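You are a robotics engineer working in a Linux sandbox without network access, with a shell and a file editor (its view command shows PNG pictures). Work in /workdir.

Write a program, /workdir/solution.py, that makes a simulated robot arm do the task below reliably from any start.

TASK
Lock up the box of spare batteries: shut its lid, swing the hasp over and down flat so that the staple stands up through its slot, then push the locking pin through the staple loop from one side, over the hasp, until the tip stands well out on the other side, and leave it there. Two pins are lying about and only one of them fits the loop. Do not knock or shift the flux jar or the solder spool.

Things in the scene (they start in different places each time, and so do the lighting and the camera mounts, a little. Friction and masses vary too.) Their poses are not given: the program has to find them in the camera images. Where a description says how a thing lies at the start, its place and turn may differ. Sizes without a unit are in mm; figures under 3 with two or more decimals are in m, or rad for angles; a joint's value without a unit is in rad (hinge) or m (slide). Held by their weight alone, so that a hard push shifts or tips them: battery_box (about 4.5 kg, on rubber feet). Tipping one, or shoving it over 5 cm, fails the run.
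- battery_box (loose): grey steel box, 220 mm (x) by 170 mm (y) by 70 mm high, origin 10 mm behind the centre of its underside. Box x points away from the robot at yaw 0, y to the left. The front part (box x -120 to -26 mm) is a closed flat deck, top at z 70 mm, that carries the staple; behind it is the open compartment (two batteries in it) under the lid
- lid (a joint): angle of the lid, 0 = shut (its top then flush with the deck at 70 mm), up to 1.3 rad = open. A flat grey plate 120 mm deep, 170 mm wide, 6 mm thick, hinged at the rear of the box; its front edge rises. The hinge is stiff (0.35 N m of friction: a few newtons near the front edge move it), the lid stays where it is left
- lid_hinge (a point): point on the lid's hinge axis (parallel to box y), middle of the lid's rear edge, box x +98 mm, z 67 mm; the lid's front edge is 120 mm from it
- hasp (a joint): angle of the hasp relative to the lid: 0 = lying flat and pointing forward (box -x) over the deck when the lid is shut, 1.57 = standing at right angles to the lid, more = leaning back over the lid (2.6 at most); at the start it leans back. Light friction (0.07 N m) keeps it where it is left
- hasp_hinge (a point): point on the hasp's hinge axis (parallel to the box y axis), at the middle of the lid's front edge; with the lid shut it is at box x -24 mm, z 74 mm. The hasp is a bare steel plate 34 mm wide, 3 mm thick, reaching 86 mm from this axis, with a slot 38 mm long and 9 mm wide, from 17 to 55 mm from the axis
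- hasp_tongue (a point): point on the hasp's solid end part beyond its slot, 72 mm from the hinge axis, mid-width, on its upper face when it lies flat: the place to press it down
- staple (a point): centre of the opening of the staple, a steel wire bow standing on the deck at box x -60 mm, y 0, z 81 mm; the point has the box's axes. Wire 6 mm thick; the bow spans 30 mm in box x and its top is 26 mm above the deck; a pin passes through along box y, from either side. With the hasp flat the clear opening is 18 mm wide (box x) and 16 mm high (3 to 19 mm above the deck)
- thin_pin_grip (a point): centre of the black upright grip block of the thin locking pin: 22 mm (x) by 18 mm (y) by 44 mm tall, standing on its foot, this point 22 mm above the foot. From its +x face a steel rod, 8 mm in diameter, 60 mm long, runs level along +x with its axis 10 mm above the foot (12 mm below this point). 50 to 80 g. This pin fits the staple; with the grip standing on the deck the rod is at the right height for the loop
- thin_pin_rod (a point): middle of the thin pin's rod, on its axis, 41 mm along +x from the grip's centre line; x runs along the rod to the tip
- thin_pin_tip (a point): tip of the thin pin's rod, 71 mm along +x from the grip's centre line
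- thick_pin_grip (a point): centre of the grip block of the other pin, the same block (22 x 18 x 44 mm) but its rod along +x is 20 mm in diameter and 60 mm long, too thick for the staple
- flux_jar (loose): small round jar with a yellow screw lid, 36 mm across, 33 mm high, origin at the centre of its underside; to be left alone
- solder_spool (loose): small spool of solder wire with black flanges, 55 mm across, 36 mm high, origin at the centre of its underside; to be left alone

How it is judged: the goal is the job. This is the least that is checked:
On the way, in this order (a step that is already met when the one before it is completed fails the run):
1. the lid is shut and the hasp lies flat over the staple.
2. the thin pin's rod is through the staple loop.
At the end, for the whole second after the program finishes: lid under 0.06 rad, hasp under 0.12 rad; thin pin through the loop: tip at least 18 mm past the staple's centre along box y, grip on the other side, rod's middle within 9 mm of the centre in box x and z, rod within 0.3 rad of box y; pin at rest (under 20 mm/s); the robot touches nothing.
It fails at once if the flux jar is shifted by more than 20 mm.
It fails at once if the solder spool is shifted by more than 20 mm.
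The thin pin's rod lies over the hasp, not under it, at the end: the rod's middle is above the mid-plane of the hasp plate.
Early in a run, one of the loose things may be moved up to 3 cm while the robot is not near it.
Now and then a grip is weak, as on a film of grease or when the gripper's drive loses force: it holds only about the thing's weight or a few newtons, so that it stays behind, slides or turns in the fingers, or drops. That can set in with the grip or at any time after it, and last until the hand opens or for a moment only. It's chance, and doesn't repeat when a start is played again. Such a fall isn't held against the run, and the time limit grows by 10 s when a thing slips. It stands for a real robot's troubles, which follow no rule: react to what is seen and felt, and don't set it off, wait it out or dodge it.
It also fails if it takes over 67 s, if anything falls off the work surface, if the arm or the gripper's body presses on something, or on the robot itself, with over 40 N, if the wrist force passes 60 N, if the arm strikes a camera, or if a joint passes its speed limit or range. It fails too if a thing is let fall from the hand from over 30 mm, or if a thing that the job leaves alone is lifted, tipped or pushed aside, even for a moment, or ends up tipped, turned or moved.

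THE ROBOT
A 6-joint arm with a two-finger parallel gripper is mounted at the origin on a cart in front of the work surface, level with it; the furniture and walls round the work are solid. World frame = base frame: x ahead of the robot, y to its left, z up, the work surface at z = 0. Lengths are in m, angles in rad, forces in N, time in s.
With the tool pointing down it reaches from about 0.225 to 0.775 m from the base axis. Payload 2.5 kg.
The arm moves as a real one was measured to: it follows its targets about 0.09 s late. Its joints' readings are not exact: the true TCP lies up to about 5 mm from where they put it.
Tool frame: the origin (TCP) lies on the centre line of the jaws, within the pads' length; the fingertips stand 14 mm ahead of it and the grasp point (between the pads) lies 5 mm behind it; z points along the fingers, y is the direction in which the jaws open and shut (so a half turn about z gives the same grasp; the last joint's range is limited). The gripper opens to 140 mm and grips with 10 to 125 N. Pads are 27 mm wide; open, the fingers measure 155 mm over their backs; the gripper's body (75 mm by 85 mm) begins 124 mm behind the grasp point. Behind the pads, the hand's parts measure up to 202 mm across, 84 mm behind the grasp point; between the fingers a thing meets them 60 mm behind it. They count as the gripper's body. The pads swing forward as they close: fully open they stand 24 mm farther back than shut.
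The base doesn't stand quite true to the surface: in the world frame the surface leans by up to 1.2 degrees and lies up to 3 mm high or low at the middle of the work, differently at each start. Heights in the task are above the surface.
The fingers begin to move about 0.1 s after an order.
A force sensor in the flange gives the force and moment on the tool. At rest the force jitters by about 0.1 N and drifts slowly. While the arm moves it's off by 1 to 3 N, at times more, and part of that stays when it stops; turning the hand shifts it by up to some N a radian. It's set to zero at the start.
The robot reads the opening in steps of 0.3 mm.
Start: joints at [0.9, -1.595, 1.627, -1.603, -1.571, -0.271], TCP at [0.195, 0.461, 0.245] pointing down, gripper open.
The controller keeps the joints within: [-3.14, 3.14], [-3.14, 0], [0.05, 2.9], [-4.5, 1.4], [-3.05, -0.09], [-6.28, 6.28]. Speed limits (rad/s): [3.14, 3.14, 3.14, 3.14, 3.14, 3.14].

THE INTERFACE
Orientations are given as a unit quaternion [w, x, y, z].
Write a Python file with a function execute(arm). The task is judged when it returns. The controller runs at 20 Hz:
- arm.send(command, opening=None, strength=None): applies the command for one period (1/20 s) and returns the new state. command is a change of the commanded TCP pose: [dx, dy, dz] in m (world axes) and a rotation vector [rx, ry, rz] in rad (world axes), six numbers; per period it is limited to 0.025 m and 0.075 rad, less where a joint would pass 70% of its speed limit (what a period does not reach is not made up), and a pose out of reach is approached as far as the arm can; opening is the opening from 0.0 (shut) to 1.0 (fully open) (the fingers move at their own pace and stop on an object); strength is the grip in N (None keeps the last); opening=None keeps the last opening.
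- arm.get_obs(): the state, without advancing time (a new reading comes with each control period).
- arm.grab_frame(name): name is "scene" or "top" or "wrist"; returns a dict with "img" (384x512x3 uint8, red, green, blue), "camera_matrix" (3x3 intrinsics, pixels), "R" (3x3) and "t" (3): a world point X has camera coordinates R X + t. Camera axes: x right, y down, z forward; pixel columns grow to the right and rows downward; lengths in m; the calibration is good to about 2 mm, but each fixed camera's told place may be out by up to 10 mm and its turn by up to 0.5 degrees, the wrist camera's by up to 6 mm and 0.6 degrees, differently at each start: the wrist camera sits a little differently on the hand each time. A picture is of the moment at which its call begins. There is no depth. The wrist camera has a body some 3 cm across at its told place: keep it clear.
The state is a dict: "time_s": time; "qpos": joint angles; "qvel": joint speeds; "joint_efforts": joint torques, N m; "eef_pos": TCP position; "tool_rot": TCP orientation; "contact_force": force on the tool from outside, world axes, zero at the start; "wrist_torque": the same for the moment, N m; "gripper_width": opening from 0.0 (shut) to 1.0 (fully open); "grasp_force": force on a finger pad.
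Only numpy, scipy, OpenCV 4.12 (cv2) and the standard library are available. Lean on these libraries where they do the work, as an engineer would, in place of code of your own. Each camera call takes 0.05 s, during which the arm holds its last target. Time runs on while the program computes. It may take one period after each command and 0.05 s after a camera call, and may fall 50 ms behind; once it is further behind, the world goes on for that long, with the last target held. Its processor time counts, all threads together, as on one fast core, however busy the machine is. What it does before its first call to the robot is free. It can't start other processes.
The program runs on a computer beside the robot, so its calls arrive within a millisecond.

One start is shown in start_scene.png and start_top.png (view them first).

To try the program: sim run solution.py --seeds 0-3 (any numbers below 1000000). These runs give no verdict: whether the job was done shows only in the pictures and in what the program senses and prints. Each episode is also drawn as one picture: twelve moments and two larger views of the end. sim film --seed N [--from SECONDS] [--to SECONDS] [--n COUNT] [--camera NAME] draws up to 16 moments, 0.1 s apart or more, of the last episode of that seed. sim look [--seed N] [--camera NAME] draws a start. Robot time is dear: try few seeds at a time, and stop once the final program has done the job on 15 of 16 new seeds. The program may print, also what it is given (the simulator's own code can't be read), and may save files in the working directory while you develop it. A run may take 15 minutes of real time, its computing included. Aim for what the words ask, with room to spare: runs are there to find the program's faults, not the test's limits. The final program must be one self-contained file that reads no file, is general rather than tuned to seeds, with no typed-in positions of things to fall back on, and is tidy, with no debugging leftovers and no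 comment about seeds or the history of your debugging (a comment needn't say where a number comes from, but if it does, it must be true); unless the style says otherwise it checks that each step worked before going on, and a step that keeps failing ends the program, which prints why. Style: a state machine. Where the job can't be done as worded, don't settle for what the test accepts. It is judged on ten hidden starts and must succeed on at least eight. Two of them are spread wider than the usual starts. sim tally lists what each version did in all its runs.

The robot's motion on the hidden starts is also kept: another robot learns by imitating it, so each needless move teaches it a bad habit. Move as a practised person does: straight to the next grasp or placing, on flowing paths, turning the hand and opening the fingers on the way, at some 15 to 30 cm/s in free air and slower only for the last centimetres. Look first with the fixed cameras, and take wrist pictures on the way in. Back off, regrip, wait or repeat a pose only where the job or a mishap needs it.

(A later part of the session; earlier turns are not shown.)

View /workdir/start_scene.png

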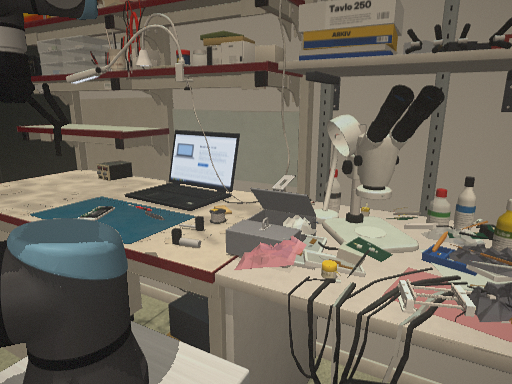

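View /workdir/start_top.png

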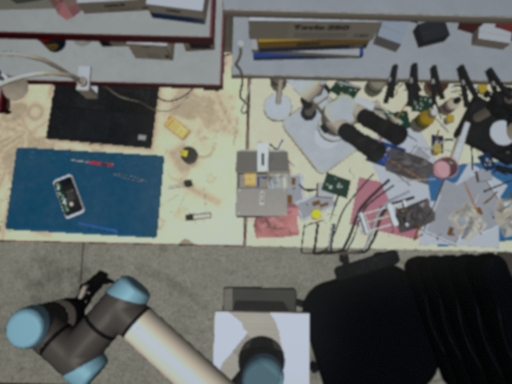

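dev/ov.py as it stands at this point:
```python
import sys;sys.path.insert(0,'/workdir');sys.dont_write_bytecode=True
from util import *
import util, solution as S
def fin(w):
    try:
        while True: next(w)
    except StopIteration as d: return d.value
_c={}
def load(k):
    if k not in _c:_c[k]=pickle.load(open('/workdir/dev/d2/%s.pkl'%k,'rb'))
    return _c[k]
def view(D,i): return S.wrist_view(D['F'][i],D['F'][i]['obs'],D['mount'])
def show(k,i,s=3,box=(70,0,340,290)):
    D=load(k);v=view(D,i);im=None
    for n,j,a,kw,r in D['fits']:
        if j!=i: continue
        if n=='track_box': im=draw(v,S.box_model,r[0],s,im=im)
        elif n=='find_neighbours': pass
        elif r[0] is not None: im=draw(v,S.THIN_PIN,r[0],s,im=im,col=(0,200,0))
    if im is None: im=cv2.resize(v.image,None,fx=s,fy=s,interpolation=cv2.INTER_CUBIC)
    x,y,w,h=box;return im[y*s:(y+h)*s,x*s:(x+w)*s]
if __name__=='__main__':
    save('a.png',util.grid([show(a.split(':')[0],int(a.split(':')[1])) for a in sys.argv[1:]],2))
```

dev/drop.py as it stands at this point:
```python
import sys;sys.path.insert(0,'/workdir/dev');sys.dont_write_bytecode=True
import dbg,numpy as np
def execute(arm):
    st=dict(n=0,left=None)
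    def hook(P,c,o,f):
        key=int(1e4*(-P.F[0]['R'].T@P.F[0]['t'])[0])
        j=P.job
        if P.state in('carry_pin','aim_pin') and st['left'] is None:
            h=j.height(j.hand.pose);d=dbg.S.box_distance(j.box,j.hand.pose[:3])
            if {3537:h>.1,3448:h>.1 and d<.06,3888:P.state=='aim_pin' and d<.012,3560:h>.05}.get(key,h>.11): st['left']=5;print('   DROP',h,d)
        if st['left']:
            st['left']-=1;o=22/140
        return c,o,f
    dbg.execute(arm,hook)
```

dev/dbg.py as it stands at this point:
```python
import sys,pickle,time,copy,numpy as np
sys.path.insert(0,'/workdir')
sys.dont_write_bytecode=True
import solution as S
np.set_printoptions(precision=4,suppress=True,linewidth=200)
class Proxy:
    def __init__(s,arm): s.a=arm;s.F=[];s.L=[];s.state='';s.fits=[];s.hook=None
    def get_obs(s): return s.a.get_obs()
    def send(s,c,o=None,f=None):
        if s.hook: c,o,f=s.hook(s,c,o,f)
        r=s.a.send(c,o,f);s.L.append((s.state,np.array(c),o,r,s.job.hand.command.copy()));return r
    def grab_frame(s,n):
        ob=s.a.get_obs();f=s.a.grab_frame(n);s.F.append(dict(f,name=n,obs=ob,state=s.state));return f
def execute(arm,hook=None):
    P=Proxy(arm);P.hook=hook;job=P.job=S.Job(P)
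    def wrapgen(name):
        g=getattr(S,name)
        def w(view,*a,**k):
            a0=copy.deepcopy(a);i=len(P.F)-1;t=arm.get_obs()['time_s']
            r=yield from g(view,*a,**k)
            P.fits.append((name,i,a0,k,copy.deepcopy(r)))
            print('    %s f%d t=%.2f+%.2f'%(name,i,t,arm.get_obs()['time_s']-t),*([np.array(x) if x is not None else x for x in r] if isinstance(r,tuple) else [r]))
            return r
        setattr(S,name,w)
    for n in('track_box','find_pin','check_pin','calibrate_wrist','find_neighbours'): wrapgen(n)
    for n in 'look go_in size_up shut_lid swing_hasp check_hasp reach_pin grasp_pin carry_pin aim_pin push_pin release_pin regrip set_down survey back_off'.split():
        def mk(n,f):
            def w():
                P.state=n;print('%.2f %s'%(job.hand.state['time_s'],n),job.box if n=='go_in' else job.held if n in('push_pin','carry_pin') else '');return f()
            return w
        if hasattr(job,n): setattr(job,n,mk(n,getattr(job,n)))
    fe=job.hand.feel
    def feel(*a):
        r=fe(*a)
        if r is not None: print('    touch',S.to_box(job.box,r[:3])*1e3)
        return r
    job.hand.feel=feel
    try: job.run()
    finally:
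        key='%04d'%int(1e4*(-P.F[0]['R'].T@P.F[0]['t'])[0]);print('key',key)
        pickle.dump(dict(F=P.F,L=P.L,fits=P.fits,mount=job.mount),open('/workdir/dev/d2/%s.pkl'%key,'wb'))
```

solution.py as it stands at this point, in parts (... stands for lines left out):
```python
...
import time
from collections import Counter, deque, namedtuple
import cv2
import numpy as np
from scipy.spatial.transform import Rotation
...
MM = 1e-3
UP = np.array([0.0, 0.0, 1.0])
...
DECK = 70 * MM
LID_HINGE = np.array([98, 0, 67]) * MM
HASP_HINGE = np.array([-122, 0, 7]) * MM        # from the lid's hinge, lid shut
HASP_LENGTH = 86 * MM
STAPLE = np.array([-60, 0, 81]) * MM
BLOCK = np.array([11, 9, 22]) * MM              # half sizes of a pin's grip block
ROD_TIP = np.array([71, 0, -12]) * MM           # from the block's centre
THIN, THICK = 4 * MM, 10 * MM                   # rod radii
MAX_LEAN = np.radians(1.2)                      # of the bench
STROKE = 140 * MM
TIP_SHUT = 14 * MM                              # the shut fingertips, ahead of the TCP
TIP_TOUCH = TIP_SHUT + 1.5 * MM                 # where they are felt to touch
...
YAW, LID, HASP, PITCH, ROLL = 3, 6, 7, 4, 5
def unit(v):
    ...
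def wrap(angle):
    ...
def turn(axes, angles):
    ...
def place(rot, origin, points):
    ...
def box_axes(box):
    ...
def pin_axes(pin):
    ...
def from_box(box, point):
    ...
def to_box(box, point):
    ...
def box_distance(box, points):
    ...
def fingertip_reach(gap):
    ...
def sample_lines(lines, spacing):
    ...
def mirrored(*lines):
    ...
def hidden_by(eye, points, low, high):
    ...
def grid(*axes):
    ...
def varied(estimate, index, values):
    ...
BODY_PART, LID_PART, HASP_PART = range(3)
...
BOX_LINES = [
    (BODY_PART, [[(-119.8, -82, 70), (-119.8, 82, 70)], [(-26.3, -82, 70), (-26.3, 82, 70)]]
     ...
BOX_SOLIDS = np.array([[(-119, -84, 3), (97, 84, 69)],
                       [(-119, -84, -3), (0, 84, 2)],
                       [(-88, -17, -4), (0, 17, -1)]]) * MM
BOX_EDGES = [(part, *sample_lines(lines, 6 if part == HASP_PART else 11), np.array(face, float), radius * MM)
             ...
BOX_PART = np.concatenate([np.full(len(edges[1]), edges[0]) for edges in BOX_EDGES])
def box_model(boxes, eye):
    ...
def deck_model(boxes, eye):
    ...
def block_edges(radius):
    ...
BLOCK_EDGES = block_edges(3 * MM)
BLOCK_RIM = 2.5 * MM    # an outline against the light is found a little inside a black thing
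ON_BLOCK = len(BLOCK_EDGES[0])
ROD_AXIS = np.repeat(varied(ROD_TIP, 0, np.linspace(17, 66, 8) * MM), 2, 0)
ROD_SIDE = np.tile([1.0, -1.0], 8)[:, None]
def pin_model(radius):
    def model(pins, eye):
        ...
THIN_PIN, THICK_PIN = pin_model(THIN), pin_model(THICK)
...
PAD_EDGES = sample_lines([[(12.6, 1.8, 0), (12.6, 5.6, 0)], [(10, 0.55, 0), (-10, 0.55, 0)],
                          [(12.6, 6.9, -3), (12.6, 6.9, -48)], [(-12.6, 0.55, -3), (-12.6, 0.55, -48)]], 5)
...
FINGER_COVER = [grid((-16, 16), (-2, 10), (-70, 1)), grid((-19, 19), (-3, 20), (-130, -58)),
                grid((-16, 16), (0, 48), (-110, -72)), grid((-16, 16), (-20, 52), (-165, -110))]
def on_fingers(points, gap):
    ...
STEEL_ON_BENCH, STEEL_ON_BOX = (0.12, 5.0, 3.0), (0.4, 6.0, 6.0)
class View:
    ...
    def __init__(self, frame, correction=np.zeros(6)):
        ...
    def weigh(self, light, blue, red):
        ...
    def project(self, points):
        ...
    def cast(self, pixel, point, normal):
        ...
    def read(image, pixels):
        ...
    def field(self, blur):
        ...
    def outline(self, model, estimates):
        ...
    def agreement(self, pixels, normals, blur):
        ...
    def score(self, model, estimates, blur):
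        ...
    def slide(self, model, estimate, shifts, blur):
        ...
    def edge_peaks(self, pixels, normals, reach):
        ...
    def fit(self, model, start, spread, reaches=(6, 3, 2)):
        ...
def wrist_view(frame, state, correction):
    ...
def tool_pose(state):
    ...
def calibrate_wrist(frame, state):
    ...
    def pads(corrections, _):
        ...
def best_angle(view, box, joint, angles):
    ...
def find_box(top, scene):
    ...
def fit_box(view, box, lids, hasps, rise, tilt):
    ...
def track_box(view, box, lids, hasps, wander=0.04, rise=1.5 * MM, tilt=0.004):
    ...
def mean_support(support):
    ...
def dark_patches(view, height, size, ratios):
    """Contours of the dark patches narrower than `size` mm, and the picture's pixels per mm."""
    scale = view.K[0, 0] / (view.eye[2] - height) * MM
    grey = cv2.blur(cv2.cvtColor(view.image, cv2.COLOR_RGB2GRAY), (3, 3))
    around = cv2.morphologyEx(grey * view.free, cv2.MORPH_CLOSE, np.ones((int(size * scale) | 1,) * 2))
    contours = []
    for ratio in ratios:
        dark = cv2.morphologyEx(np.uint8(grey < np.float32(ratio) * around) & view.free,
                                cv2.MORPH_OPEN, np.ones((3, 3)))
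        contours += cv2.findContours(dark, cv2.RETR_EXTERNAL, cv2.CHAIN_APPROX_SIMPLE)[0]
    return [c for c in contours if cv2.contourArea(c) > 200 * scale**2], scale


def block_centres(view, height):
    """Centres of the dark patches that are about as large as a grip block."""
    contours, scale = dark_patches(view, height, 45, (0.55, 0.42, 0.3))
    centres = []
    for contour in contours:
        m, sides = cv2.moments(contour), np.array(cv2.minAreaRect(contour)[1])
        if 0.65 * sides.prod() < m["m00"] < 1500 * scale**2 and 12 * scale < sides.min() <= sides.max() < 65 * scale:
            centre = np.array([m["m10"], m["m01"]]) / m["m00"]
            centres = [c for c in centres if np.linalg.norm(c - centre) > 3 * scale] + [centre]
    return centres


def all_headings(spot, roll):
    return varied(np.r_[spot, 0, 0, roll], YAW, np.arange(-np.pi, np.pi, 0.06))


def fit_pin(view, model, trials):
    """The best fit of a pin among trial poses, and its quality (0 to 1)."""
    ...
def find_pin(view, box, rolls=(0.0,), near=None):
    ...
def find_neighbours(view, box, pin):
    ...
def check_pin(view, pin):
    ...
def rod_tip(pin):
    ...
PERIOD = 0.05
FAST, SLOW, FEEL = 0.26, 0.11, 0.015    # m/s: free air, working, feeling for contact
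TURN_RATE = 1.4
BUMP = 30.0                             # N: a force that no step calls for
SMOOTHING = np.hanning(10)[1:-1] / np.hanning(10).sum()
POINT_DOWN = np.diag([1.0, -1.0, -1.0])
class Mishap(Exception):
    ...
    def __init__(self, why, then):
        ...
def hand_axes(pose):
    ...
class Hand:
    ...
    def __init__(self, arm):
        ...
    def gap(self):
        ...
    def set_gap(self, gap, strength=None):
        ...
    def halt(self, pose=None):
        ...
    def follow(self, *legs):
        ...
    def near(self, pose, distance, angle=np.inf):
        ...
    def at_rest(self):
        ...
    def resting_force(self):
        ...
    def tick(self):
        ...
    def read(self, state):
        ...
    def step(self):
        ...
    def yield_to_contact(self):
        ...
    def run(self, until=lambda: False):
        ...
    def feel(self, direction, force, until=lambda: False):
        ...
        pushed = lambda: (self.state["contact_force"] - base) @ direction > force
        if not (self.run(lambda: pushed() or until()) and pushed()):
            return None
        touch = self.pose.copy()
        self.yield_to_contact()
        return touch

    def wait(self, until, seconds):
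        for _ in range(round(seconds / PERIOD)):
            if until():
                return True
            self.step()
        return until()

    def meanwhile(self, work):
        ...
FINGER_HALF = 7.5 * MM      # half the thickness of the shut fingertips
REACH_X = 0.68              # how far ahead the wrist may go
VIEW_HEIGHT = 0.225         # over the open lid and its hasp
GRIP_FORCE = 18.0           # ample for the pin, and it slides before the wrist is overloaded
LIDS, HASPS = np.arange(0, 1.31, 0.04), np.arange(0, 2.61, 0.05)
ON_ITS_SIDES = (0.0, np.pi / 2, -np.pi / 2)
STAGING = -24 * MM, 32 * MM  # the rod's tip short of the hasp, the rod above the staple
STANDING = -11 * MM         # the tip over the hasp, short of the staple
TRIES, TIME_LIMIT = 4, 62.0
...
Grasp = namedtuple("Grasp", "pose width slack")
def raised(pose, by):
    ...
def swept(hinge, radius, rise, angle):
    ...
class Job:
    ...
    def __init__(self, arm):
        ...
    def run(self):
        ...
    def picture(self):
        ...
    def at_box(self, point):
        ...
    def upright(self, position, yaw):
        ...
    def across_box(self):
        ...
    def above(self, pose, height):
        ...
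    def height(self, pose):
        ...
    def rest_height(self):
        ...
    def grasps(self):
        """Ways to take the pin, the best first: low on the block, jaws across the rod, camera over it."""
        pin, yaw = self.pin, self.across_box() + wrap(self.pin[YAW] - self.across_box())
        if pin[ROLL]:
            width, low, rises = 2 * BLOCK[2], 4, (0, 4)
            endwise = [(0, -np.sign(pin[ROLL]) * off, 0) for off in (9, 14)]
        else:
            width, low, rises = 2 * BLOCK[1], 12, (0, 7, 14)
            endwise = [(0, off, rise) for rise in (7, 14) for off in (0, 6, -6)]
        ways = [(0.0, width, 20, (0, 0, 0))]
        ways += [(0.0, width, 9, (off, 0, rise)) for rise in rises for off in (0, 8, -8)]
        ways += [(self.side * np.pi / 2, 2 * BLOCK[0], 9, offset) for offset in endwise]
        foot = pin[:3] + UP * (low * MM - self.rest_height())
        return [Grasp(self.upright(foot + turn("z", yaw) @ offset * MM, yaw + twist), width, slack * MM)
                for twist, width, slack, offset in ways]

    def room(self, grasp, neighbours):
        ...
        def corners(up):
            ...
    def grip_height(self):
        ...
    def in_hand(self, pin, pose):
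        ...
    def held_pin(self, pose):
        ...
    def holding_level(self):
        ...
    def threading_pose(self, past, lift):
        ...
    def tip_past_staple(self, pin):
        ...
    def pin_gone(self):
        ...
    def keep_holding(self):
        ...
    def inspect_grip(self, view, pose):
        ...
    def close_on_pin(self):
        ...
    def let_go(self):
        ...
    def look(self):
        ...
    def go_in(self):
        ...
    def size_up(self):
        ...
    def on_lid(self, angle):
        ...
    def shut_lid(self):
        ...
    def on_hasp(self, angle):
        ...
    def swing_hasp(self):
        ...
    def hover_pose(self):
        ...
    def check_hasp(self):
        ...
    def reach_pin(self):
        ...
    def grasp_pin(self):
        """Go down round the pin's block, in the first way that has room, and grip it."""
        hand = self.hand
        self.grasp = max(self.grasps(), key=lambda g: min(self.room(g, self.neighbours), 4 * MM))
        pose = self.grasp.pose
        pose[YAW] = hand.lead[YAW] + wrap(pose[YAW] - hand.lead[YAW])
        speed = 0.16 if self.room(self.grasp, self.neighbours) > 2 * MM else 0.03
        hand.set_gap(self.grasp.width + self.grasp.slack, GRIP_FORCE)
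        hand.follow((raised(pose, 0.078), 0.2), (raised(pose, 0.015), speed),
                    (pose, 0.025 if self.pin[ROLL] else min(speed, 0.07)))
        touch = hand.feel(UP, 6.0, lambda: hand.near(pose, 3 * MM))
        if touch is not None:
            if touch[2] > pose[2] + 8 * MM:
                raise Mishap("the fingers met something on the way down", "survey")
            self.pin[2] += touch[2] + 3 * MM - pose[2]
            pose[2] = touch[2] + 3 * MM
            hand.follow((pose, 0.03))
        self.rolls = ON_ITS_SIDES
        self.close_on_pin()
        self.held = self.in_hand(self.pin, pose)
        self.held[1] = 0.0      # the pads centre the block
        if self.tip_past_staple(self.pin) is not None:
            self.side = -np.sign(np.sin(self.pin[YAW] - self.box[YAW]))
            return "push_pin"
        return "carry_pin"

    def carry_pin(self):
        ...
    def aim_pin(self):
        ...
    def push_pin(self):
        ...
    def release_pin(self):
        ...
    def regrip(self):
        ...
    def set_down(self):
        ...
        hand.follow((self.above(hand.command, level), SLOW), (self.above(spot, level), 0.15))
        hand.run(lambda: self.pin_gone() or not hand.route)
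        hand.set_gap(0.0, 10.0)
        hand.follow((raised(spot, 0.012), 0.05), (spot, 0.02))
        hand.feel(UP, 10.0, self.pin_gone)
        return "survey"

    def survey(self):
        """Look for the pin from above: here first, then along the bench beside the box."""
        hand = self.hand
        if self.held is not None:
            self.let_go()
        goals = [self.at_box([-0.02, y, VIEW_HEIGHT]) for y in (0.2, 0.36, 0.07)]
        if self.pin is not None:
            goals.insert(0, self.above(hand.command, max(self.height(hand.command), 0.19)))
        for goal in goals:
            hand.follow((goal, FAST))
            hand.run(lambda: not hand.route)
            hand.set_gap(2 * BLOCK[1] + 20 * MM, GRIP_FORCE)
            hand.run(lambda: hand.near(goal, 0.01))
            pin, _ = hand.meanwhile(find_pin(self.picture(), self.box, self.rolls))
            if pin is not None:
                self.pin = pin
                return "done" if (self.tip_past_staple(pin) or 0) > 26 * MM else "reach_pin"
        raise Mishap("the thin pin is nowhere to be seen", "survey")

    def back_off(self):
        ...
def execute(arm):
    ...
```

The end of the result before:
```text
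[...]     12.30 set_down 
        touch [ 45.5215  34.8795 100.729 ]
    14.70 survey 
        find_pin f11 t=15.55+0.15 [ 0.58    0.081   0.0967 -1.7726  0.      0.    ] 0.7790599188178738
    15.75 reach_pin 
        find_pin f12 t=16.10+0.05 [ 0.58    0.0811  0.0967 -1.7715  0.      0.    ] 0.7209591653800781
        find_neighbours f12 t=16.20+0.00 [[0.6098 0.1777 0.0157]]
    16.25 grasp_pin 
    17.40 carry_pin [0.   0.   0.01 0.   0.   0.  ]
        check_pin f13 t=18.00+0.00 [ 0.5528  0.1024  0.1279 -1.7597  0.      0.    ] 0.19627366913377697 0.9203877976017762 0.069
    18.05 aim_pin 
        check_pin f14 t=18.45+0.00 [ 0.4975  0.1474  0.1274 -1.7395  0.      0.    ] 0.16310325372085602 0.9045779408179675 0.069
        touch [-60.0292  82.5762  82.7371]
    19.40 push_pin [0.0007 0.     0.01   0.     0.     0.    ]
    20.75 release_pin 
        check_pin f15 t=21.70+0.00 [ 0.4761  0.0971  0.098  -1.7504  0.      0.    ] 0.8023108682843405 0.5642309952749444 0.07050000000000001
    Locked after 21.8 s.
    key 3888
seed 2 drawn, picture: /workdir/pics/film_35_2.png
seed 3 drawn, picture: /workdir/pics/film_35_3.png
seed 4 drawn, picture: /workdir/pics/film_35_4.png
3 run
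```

```bash
cd /workdir/dev; python3 ov.py 3537:10 3448:10 3448:11 3888:11
```

View /workdir/dev/a.png

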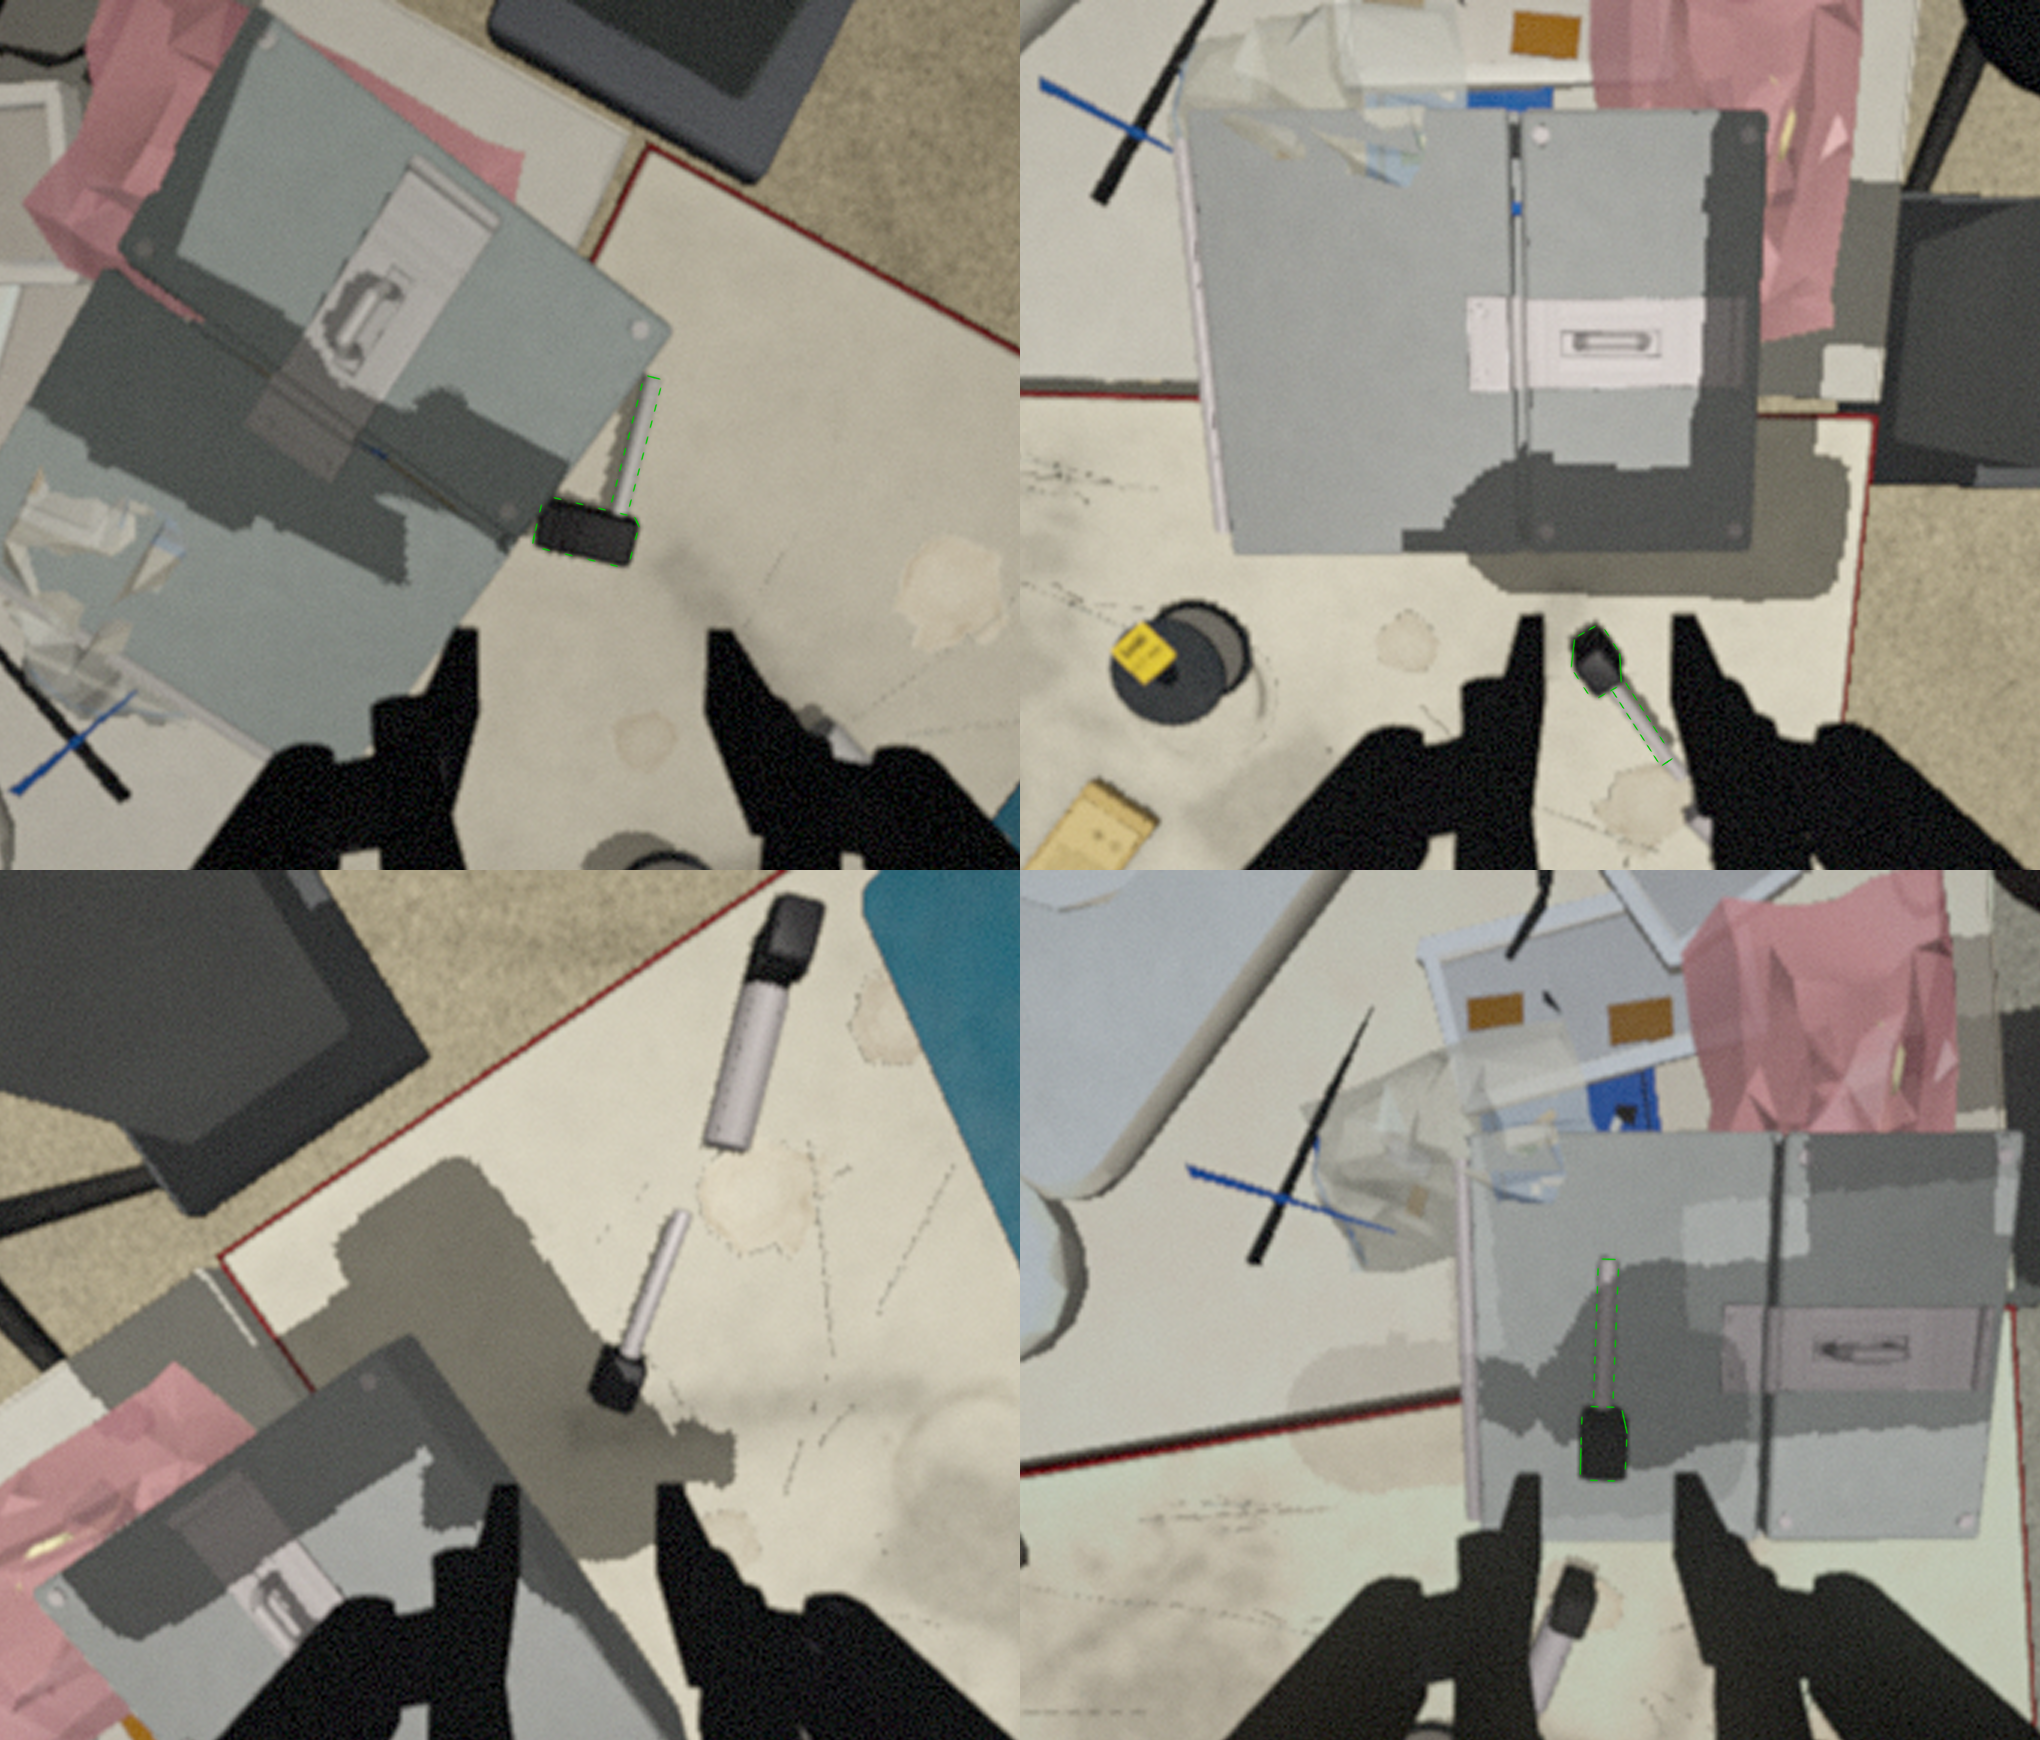

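```bash
cd /workdir; export OPENBLAS_NUM_THREADS=1; python3 - <<'E'
s=open('solution.py').read()
def rep(a,b):
    global s
    assert s.count(a)>=1,a
    s=s.replace(a,b)
def between(a,b,new):
    global s
    i=s.index(a);j=s.index(b,i);s=s[:i]+new+s[j:]
between("    contours, scale = dark_patches(view, height, 45","def all_headings",'''    contours, scale = dark_patches(view, height, 45, (0.25, 0.33, 0.42, 0.5, 0.6, 0.7))
    centres = []
    for contour in contours:
        hull = cv2.convexHull(contour)      # a lit top face may leave only the sides dark
        m, sides = cv2.moments(hull), np.array(cv2.minAreaRect(hull)[1]) / scale
        if m["m00"] < min(1500 * scale**2, 2.5 * cv2.contourArea(contour)) and 12 < sides.min() and sides.max() < 65:
            centre = np.array([m["m10"], m["m01"]]) / m["m00"]
            if all(np.linalg.norm(c - centre) > 2.5 * scale for c in centres):
                centres.append(centre)
    return centres


''')
rep("if cv2.contourArea(c) > 200 * scale**2]","if cv2.contourArea(cv2.convexHull(c)) > 220 * scale**2]")
rep("""        pose = self.grasp.pose
        pose[YAW]""","""        room, pose = self.room(self.grasp, self.neighbours), self.grasp.pose
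        if room < MM:
            raise Mishap("there is no room for the fingers round the pin", "pull_clear")
        pose[YAW]""")
rep("speed = 0.16 if self.room(self.grasp, self.neighbours) > 2 * MM else 0.03","speed = 0.16 if room > 3 * MM else 0.04")
rep("for off in (0, 6, -6)]","for off in (0, 6, -6, 10, -10)]")
rep("    def wait(self, until",'''    def drag(self, shift, force, base):
        """Slide sideways while pressing down with a steady force; `base` is the free reading."""
        steps = round(np.linalg.norm(shift) / (0.03 * PERIOD))
        for i in range(-8, steps):
            lift = (self.state["contact_force"][2] - base[2] - force) * 0.005 * MM
            self.follow((self.lead + np.r_[shift / steps * (i >= 0) + UP * lift, 0, 0, 0], FAST))
            self.step()
        self.wait(lambda: False, 0.3)

    def wait(self, until''')
rep("    def survey(self):",'''    def pull_clear(self):
        """Draw a pin that is hemmed in out into the open, with the shut fingertips on its block."""
        hand, centre = self.hand, self.pin[:3]
        outline = np.array([centre, (centre + rod_tip(self.pin)) / 2, rod_tip(self.pin)])

        def space(shift):
            gaps = np.linalg.norm((outline + shift)[:, None, :2] - self.neighbours[:, :2], axis=2)
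            return min(box_distance(self.box, centre + shift), (gaps - self.neighbours[:, 2]).min(initial=np.inf))

        shift = max(turn("z", self.box[YAW] + np.arange(8) * np.pi / 4) @ [0.035, 0, 0], key=space)
        spot = centre + UP * self.rest_height() + unit(shift) * max(0, 20 * MM - box_distance(self.box, centre))
        top = self.upright(spot, hand.lead[YAW] + wrap(4 * (self.box[YAW] - hand.lead[YAW])) / 4)
        hand.set_gap(0.0, GRIP_FORCE)
        hand.follow((self.above(top, DECK + 0.02), 0.15), (raised(top, 0.012), 0.07), (raised(top, -0.008), FEEL))
        hand.run(lambda: len(hand.route) < 3)
        base = hand.resting_force()
        if hand.feel(UP, 4.0) is None:
            raise Mishap("the fingertips missed the pin's block", "survey")
        hand.drag(shift, 7.0, base)
        return "survey"

    def survey(self):''')
open('solution.py','w').write(s)
E
sed -i 's/regrip set_down/regrip pull_clear set_down/' dev/dbg.py
cd dev; cat > t_fp.py <<'E'
from ov import *
import glob,os,time
for f in sorted(glob.glob('d2/*.pkl')):
    k=os.path.basename(f)[:4]
    if k in('3747','3927'): continue
    D=load(k)
    for n,i,a,kw,r in D['fits']:
        if n=='find_pin' and i<13:
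            v=view(D,i);t=time.process_time();p,q=fin(S.find_pin(v,*a));t=time.process_time()-t
            print(k,i,D['F'][i]['state'][:6],'%.2f>%.2f %.3fs'%(r[1],q,t),p if r[0] is None or p is None else (p-r[0])[[0,1,3,5]])
E
python3 t_fp.py; cd ..; sim run dev/drop.py --seeds 2 | grep -v "track_box\|calib\|^     \["
```

```text
3448 3 go_in 0.61>0.59 0.092s [-0.0002  0.      0.0018  0.    ]
3448 7 reach_ 0.78>0.78 0.043s [-0.      0.      0.0001  0.    ]
3448 10 survey 0.49>0.48 0.213s [ 0.     -0.0002 -0.0017  0.    ]
3448 11 reach_ 0.00>0.57 0.067s [0.5045 0.1882 0.0212 2.1887 0.     0.    ]
3448 12 survey 0.60>0.60 0.283s [-0.0001  0.0001 -0.0003  0.    ]
3483 3 go_in 0.65>0.65 0.118s [ 0.     -0.      0.0002  0.    ]
3483 7 reach_ 0.61>0.60 0.038s [-0.      0.     -0.0008  0.    ]
3537 3 go_in 0.65>0.64 0.134s [-0.      0.0003  0.0055  0.    ]
3537 7 reach_ 0.73>0.72 0.035s [-0.0001 -0.0001 -0.0004  0.    ]
3537 9 survey 0.39>0.45 0.257s [ 0.0002 -0.001  -0.0236  0.    ]
3537 10 reach_ 0.59>0.59 0.072s [-0.      0.0002  0.0056  0.    ]
3537 11 survey 0.65>0.65 0.350s [0.     0.     0.0006 0.    ]
3537 12 reach_ 0.64>0.64 0.070s [-0.     -0.     -0.0001  0.    ]
3560 3 go_in 0.57>0.57 0.154s [-0.0001  0.0001  0.003   0.    ]
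3560 7 reach_ 0.63>0.63 0.028s [0. 0. 0. 0.]
3566 3 go_in 0.53>0.58 0.126s [ 0.0001 -0.      0.0018  0.    ]
3566 7 reach_ 0.54>0.55 0.033s [-0.0001 -0.     -0.0008  0.    ]
3674 3 go_in 0.43>0.43 0.083s [-0.     -0.0001  0.0017  0.    ]
3674 7 reach_ 0.62>0.62 0.029s [ 0.     -0.      0.0006  0.    ]
3746 3 go_in 0.00>0.00 0.058s None
3746 4 go_in 0.68>0.68 0.136s [-0.      0.     -0.0003  0.    ]
3746 8 reach_ 0.84>0.85 0.029s [0.     0.     0.0002 0.    ]
3805 3 go_in 0.00>0.00 0.079s None
3805 4 go_in 0.73>0.73 0.153s [ 0.     -0.      0.0006  0.    ]
3805 8 reach_ 0.89>0.89 0.027s [ 0.     -0.      0.0001  0.    ]
3888 3 go_in 0.00>0.00 0.068s None
3888 4 go_in 0.46>0.46 0.099s [-0.0001  0.0001  0.0025  0.    ]
3888 8 reach_ 0.58>0.58 0.031s [-0.     -0.0001 -0.0004  0.    ]
3888 11 survey 0.78>0.78 0.219s [-0.     -0.      0.0001  0.    ]
3888 12 reach_ 0.72>0.72 0.063s [ 0.  0. -0.  0.]
seed 2: ran (27.15 s)
  peaks (forces smoothed over 0.04 s; joint_speed as a share of its limit): {'wrist_N': 19.02, 'joint_speed': 0.58}
  printed:
    0.00 look 
    0.00 go_in [ 0.5363 -0.0222  0.     -0.1701  0.      0.      0.69    2.1   ]
        find_pin f3 t=1.40+0.25 [ 0.5338  0.2019  0.022  -2.877   0.      0.    ] 0.6399317632954797
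    1.70 size_up 
    2.65 shut_lid 
        touch [ 8.232  63.0664 72.6208]
    4.45 swing_hasp 
        touch [-94.1029   0.0333  74.5382]
    7.40 check_hasp 
    8.05 reach_pin 
        find_pin f7 t=8.75+0.05 [ 0.534   0.2072  0.0243 -2.8652  0.      0.    ] 0.7262737367853567
        find_neighbours f7 t=8.85+0.00 []
    8.90 grasp_pin 
    10.00 carry_pin [-0.0001  0.      0.01   -0.      0.      0.    ]
        check_pin f8 t=10.55+0.00 [ 0.5319  0.2023  0.0739 -2.807   0.      0.    ] 0.23108563915445832 0.86023612597641 0.069
    10.60 aim_pin 
       DROP 0.101463597476503 0.08944344880351345
    aim_pin: the pin slipped out of the fingers; next: survey
    11.15 survey 
        find_pin f9 t=11.80+0.50 [ 0.5222  0.1178  0.0103 -2.9362  0.     -1.5708] 0.4322271430043979
    12.35 reach_pin 
        find_pin f10 t=13.20+0.10 [ 0.523   0.1192  0.0103 -2.9126  0.     -1.5708] 0.5912354150324778
        find_neighbours f10 t=13.35+0.00 []
    13.40 grasp_pin 
    grasp_pin: there is no room for the fingers round the pin; next: pull_clear
    13.40 pull_clear 
        touch [-36.6218 110.783   18.6563]
    17.45 survey 
        find_pin f11 t=18.45+0.50 [ 0.5301  0.1532  0.0107 -2.9033  0.     -1.5708] 0.7287254865347425
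    19.00 reach_pin 
        find_pin f12 t=19.55+0.10 [ 0.53    0.1531  0.0107 -2.902   0.     -1.5708] 0.7006638185975175
        find_neighbours f12 t=19.70+0.00 []
    19.75 grasp_pin 
    21.15 carry_pin [-0.      0.      0.005   0.      0.     -1.5708]
        check_pin f13 t=21.70+0.00 [ 0.5302  0.1535  0.0617 -2.9053  0.     -1.5708] 0.7892557983363455 0.8517560451279647 0.069
    21.75 aim_pin 
        check_pin f14 t=22.75+0.00 [ 0.5121  0.1124  0.112  -1.9299  0.     -1.5708] 0.5408957303101792 0.8429100809568928 0.069
        touch [-47.8681  82.4174  78.2098]
    23.50 push_pin [ 0.0002  0.      0.005   0.      0.     -1.5708]
    24.85 release_pin 
        check_pin f15 t=25.80+0.00 [ 0.4973  0.0441  0.0839 -1.7355  0.     -1.5708] 0.7821298267161452 0.6510725342772319 0.075
    Locked after 25.9 s.
    key 3537
seed 2 drawn, picture: /workdir/pics/film_36_2.png
1 run
```

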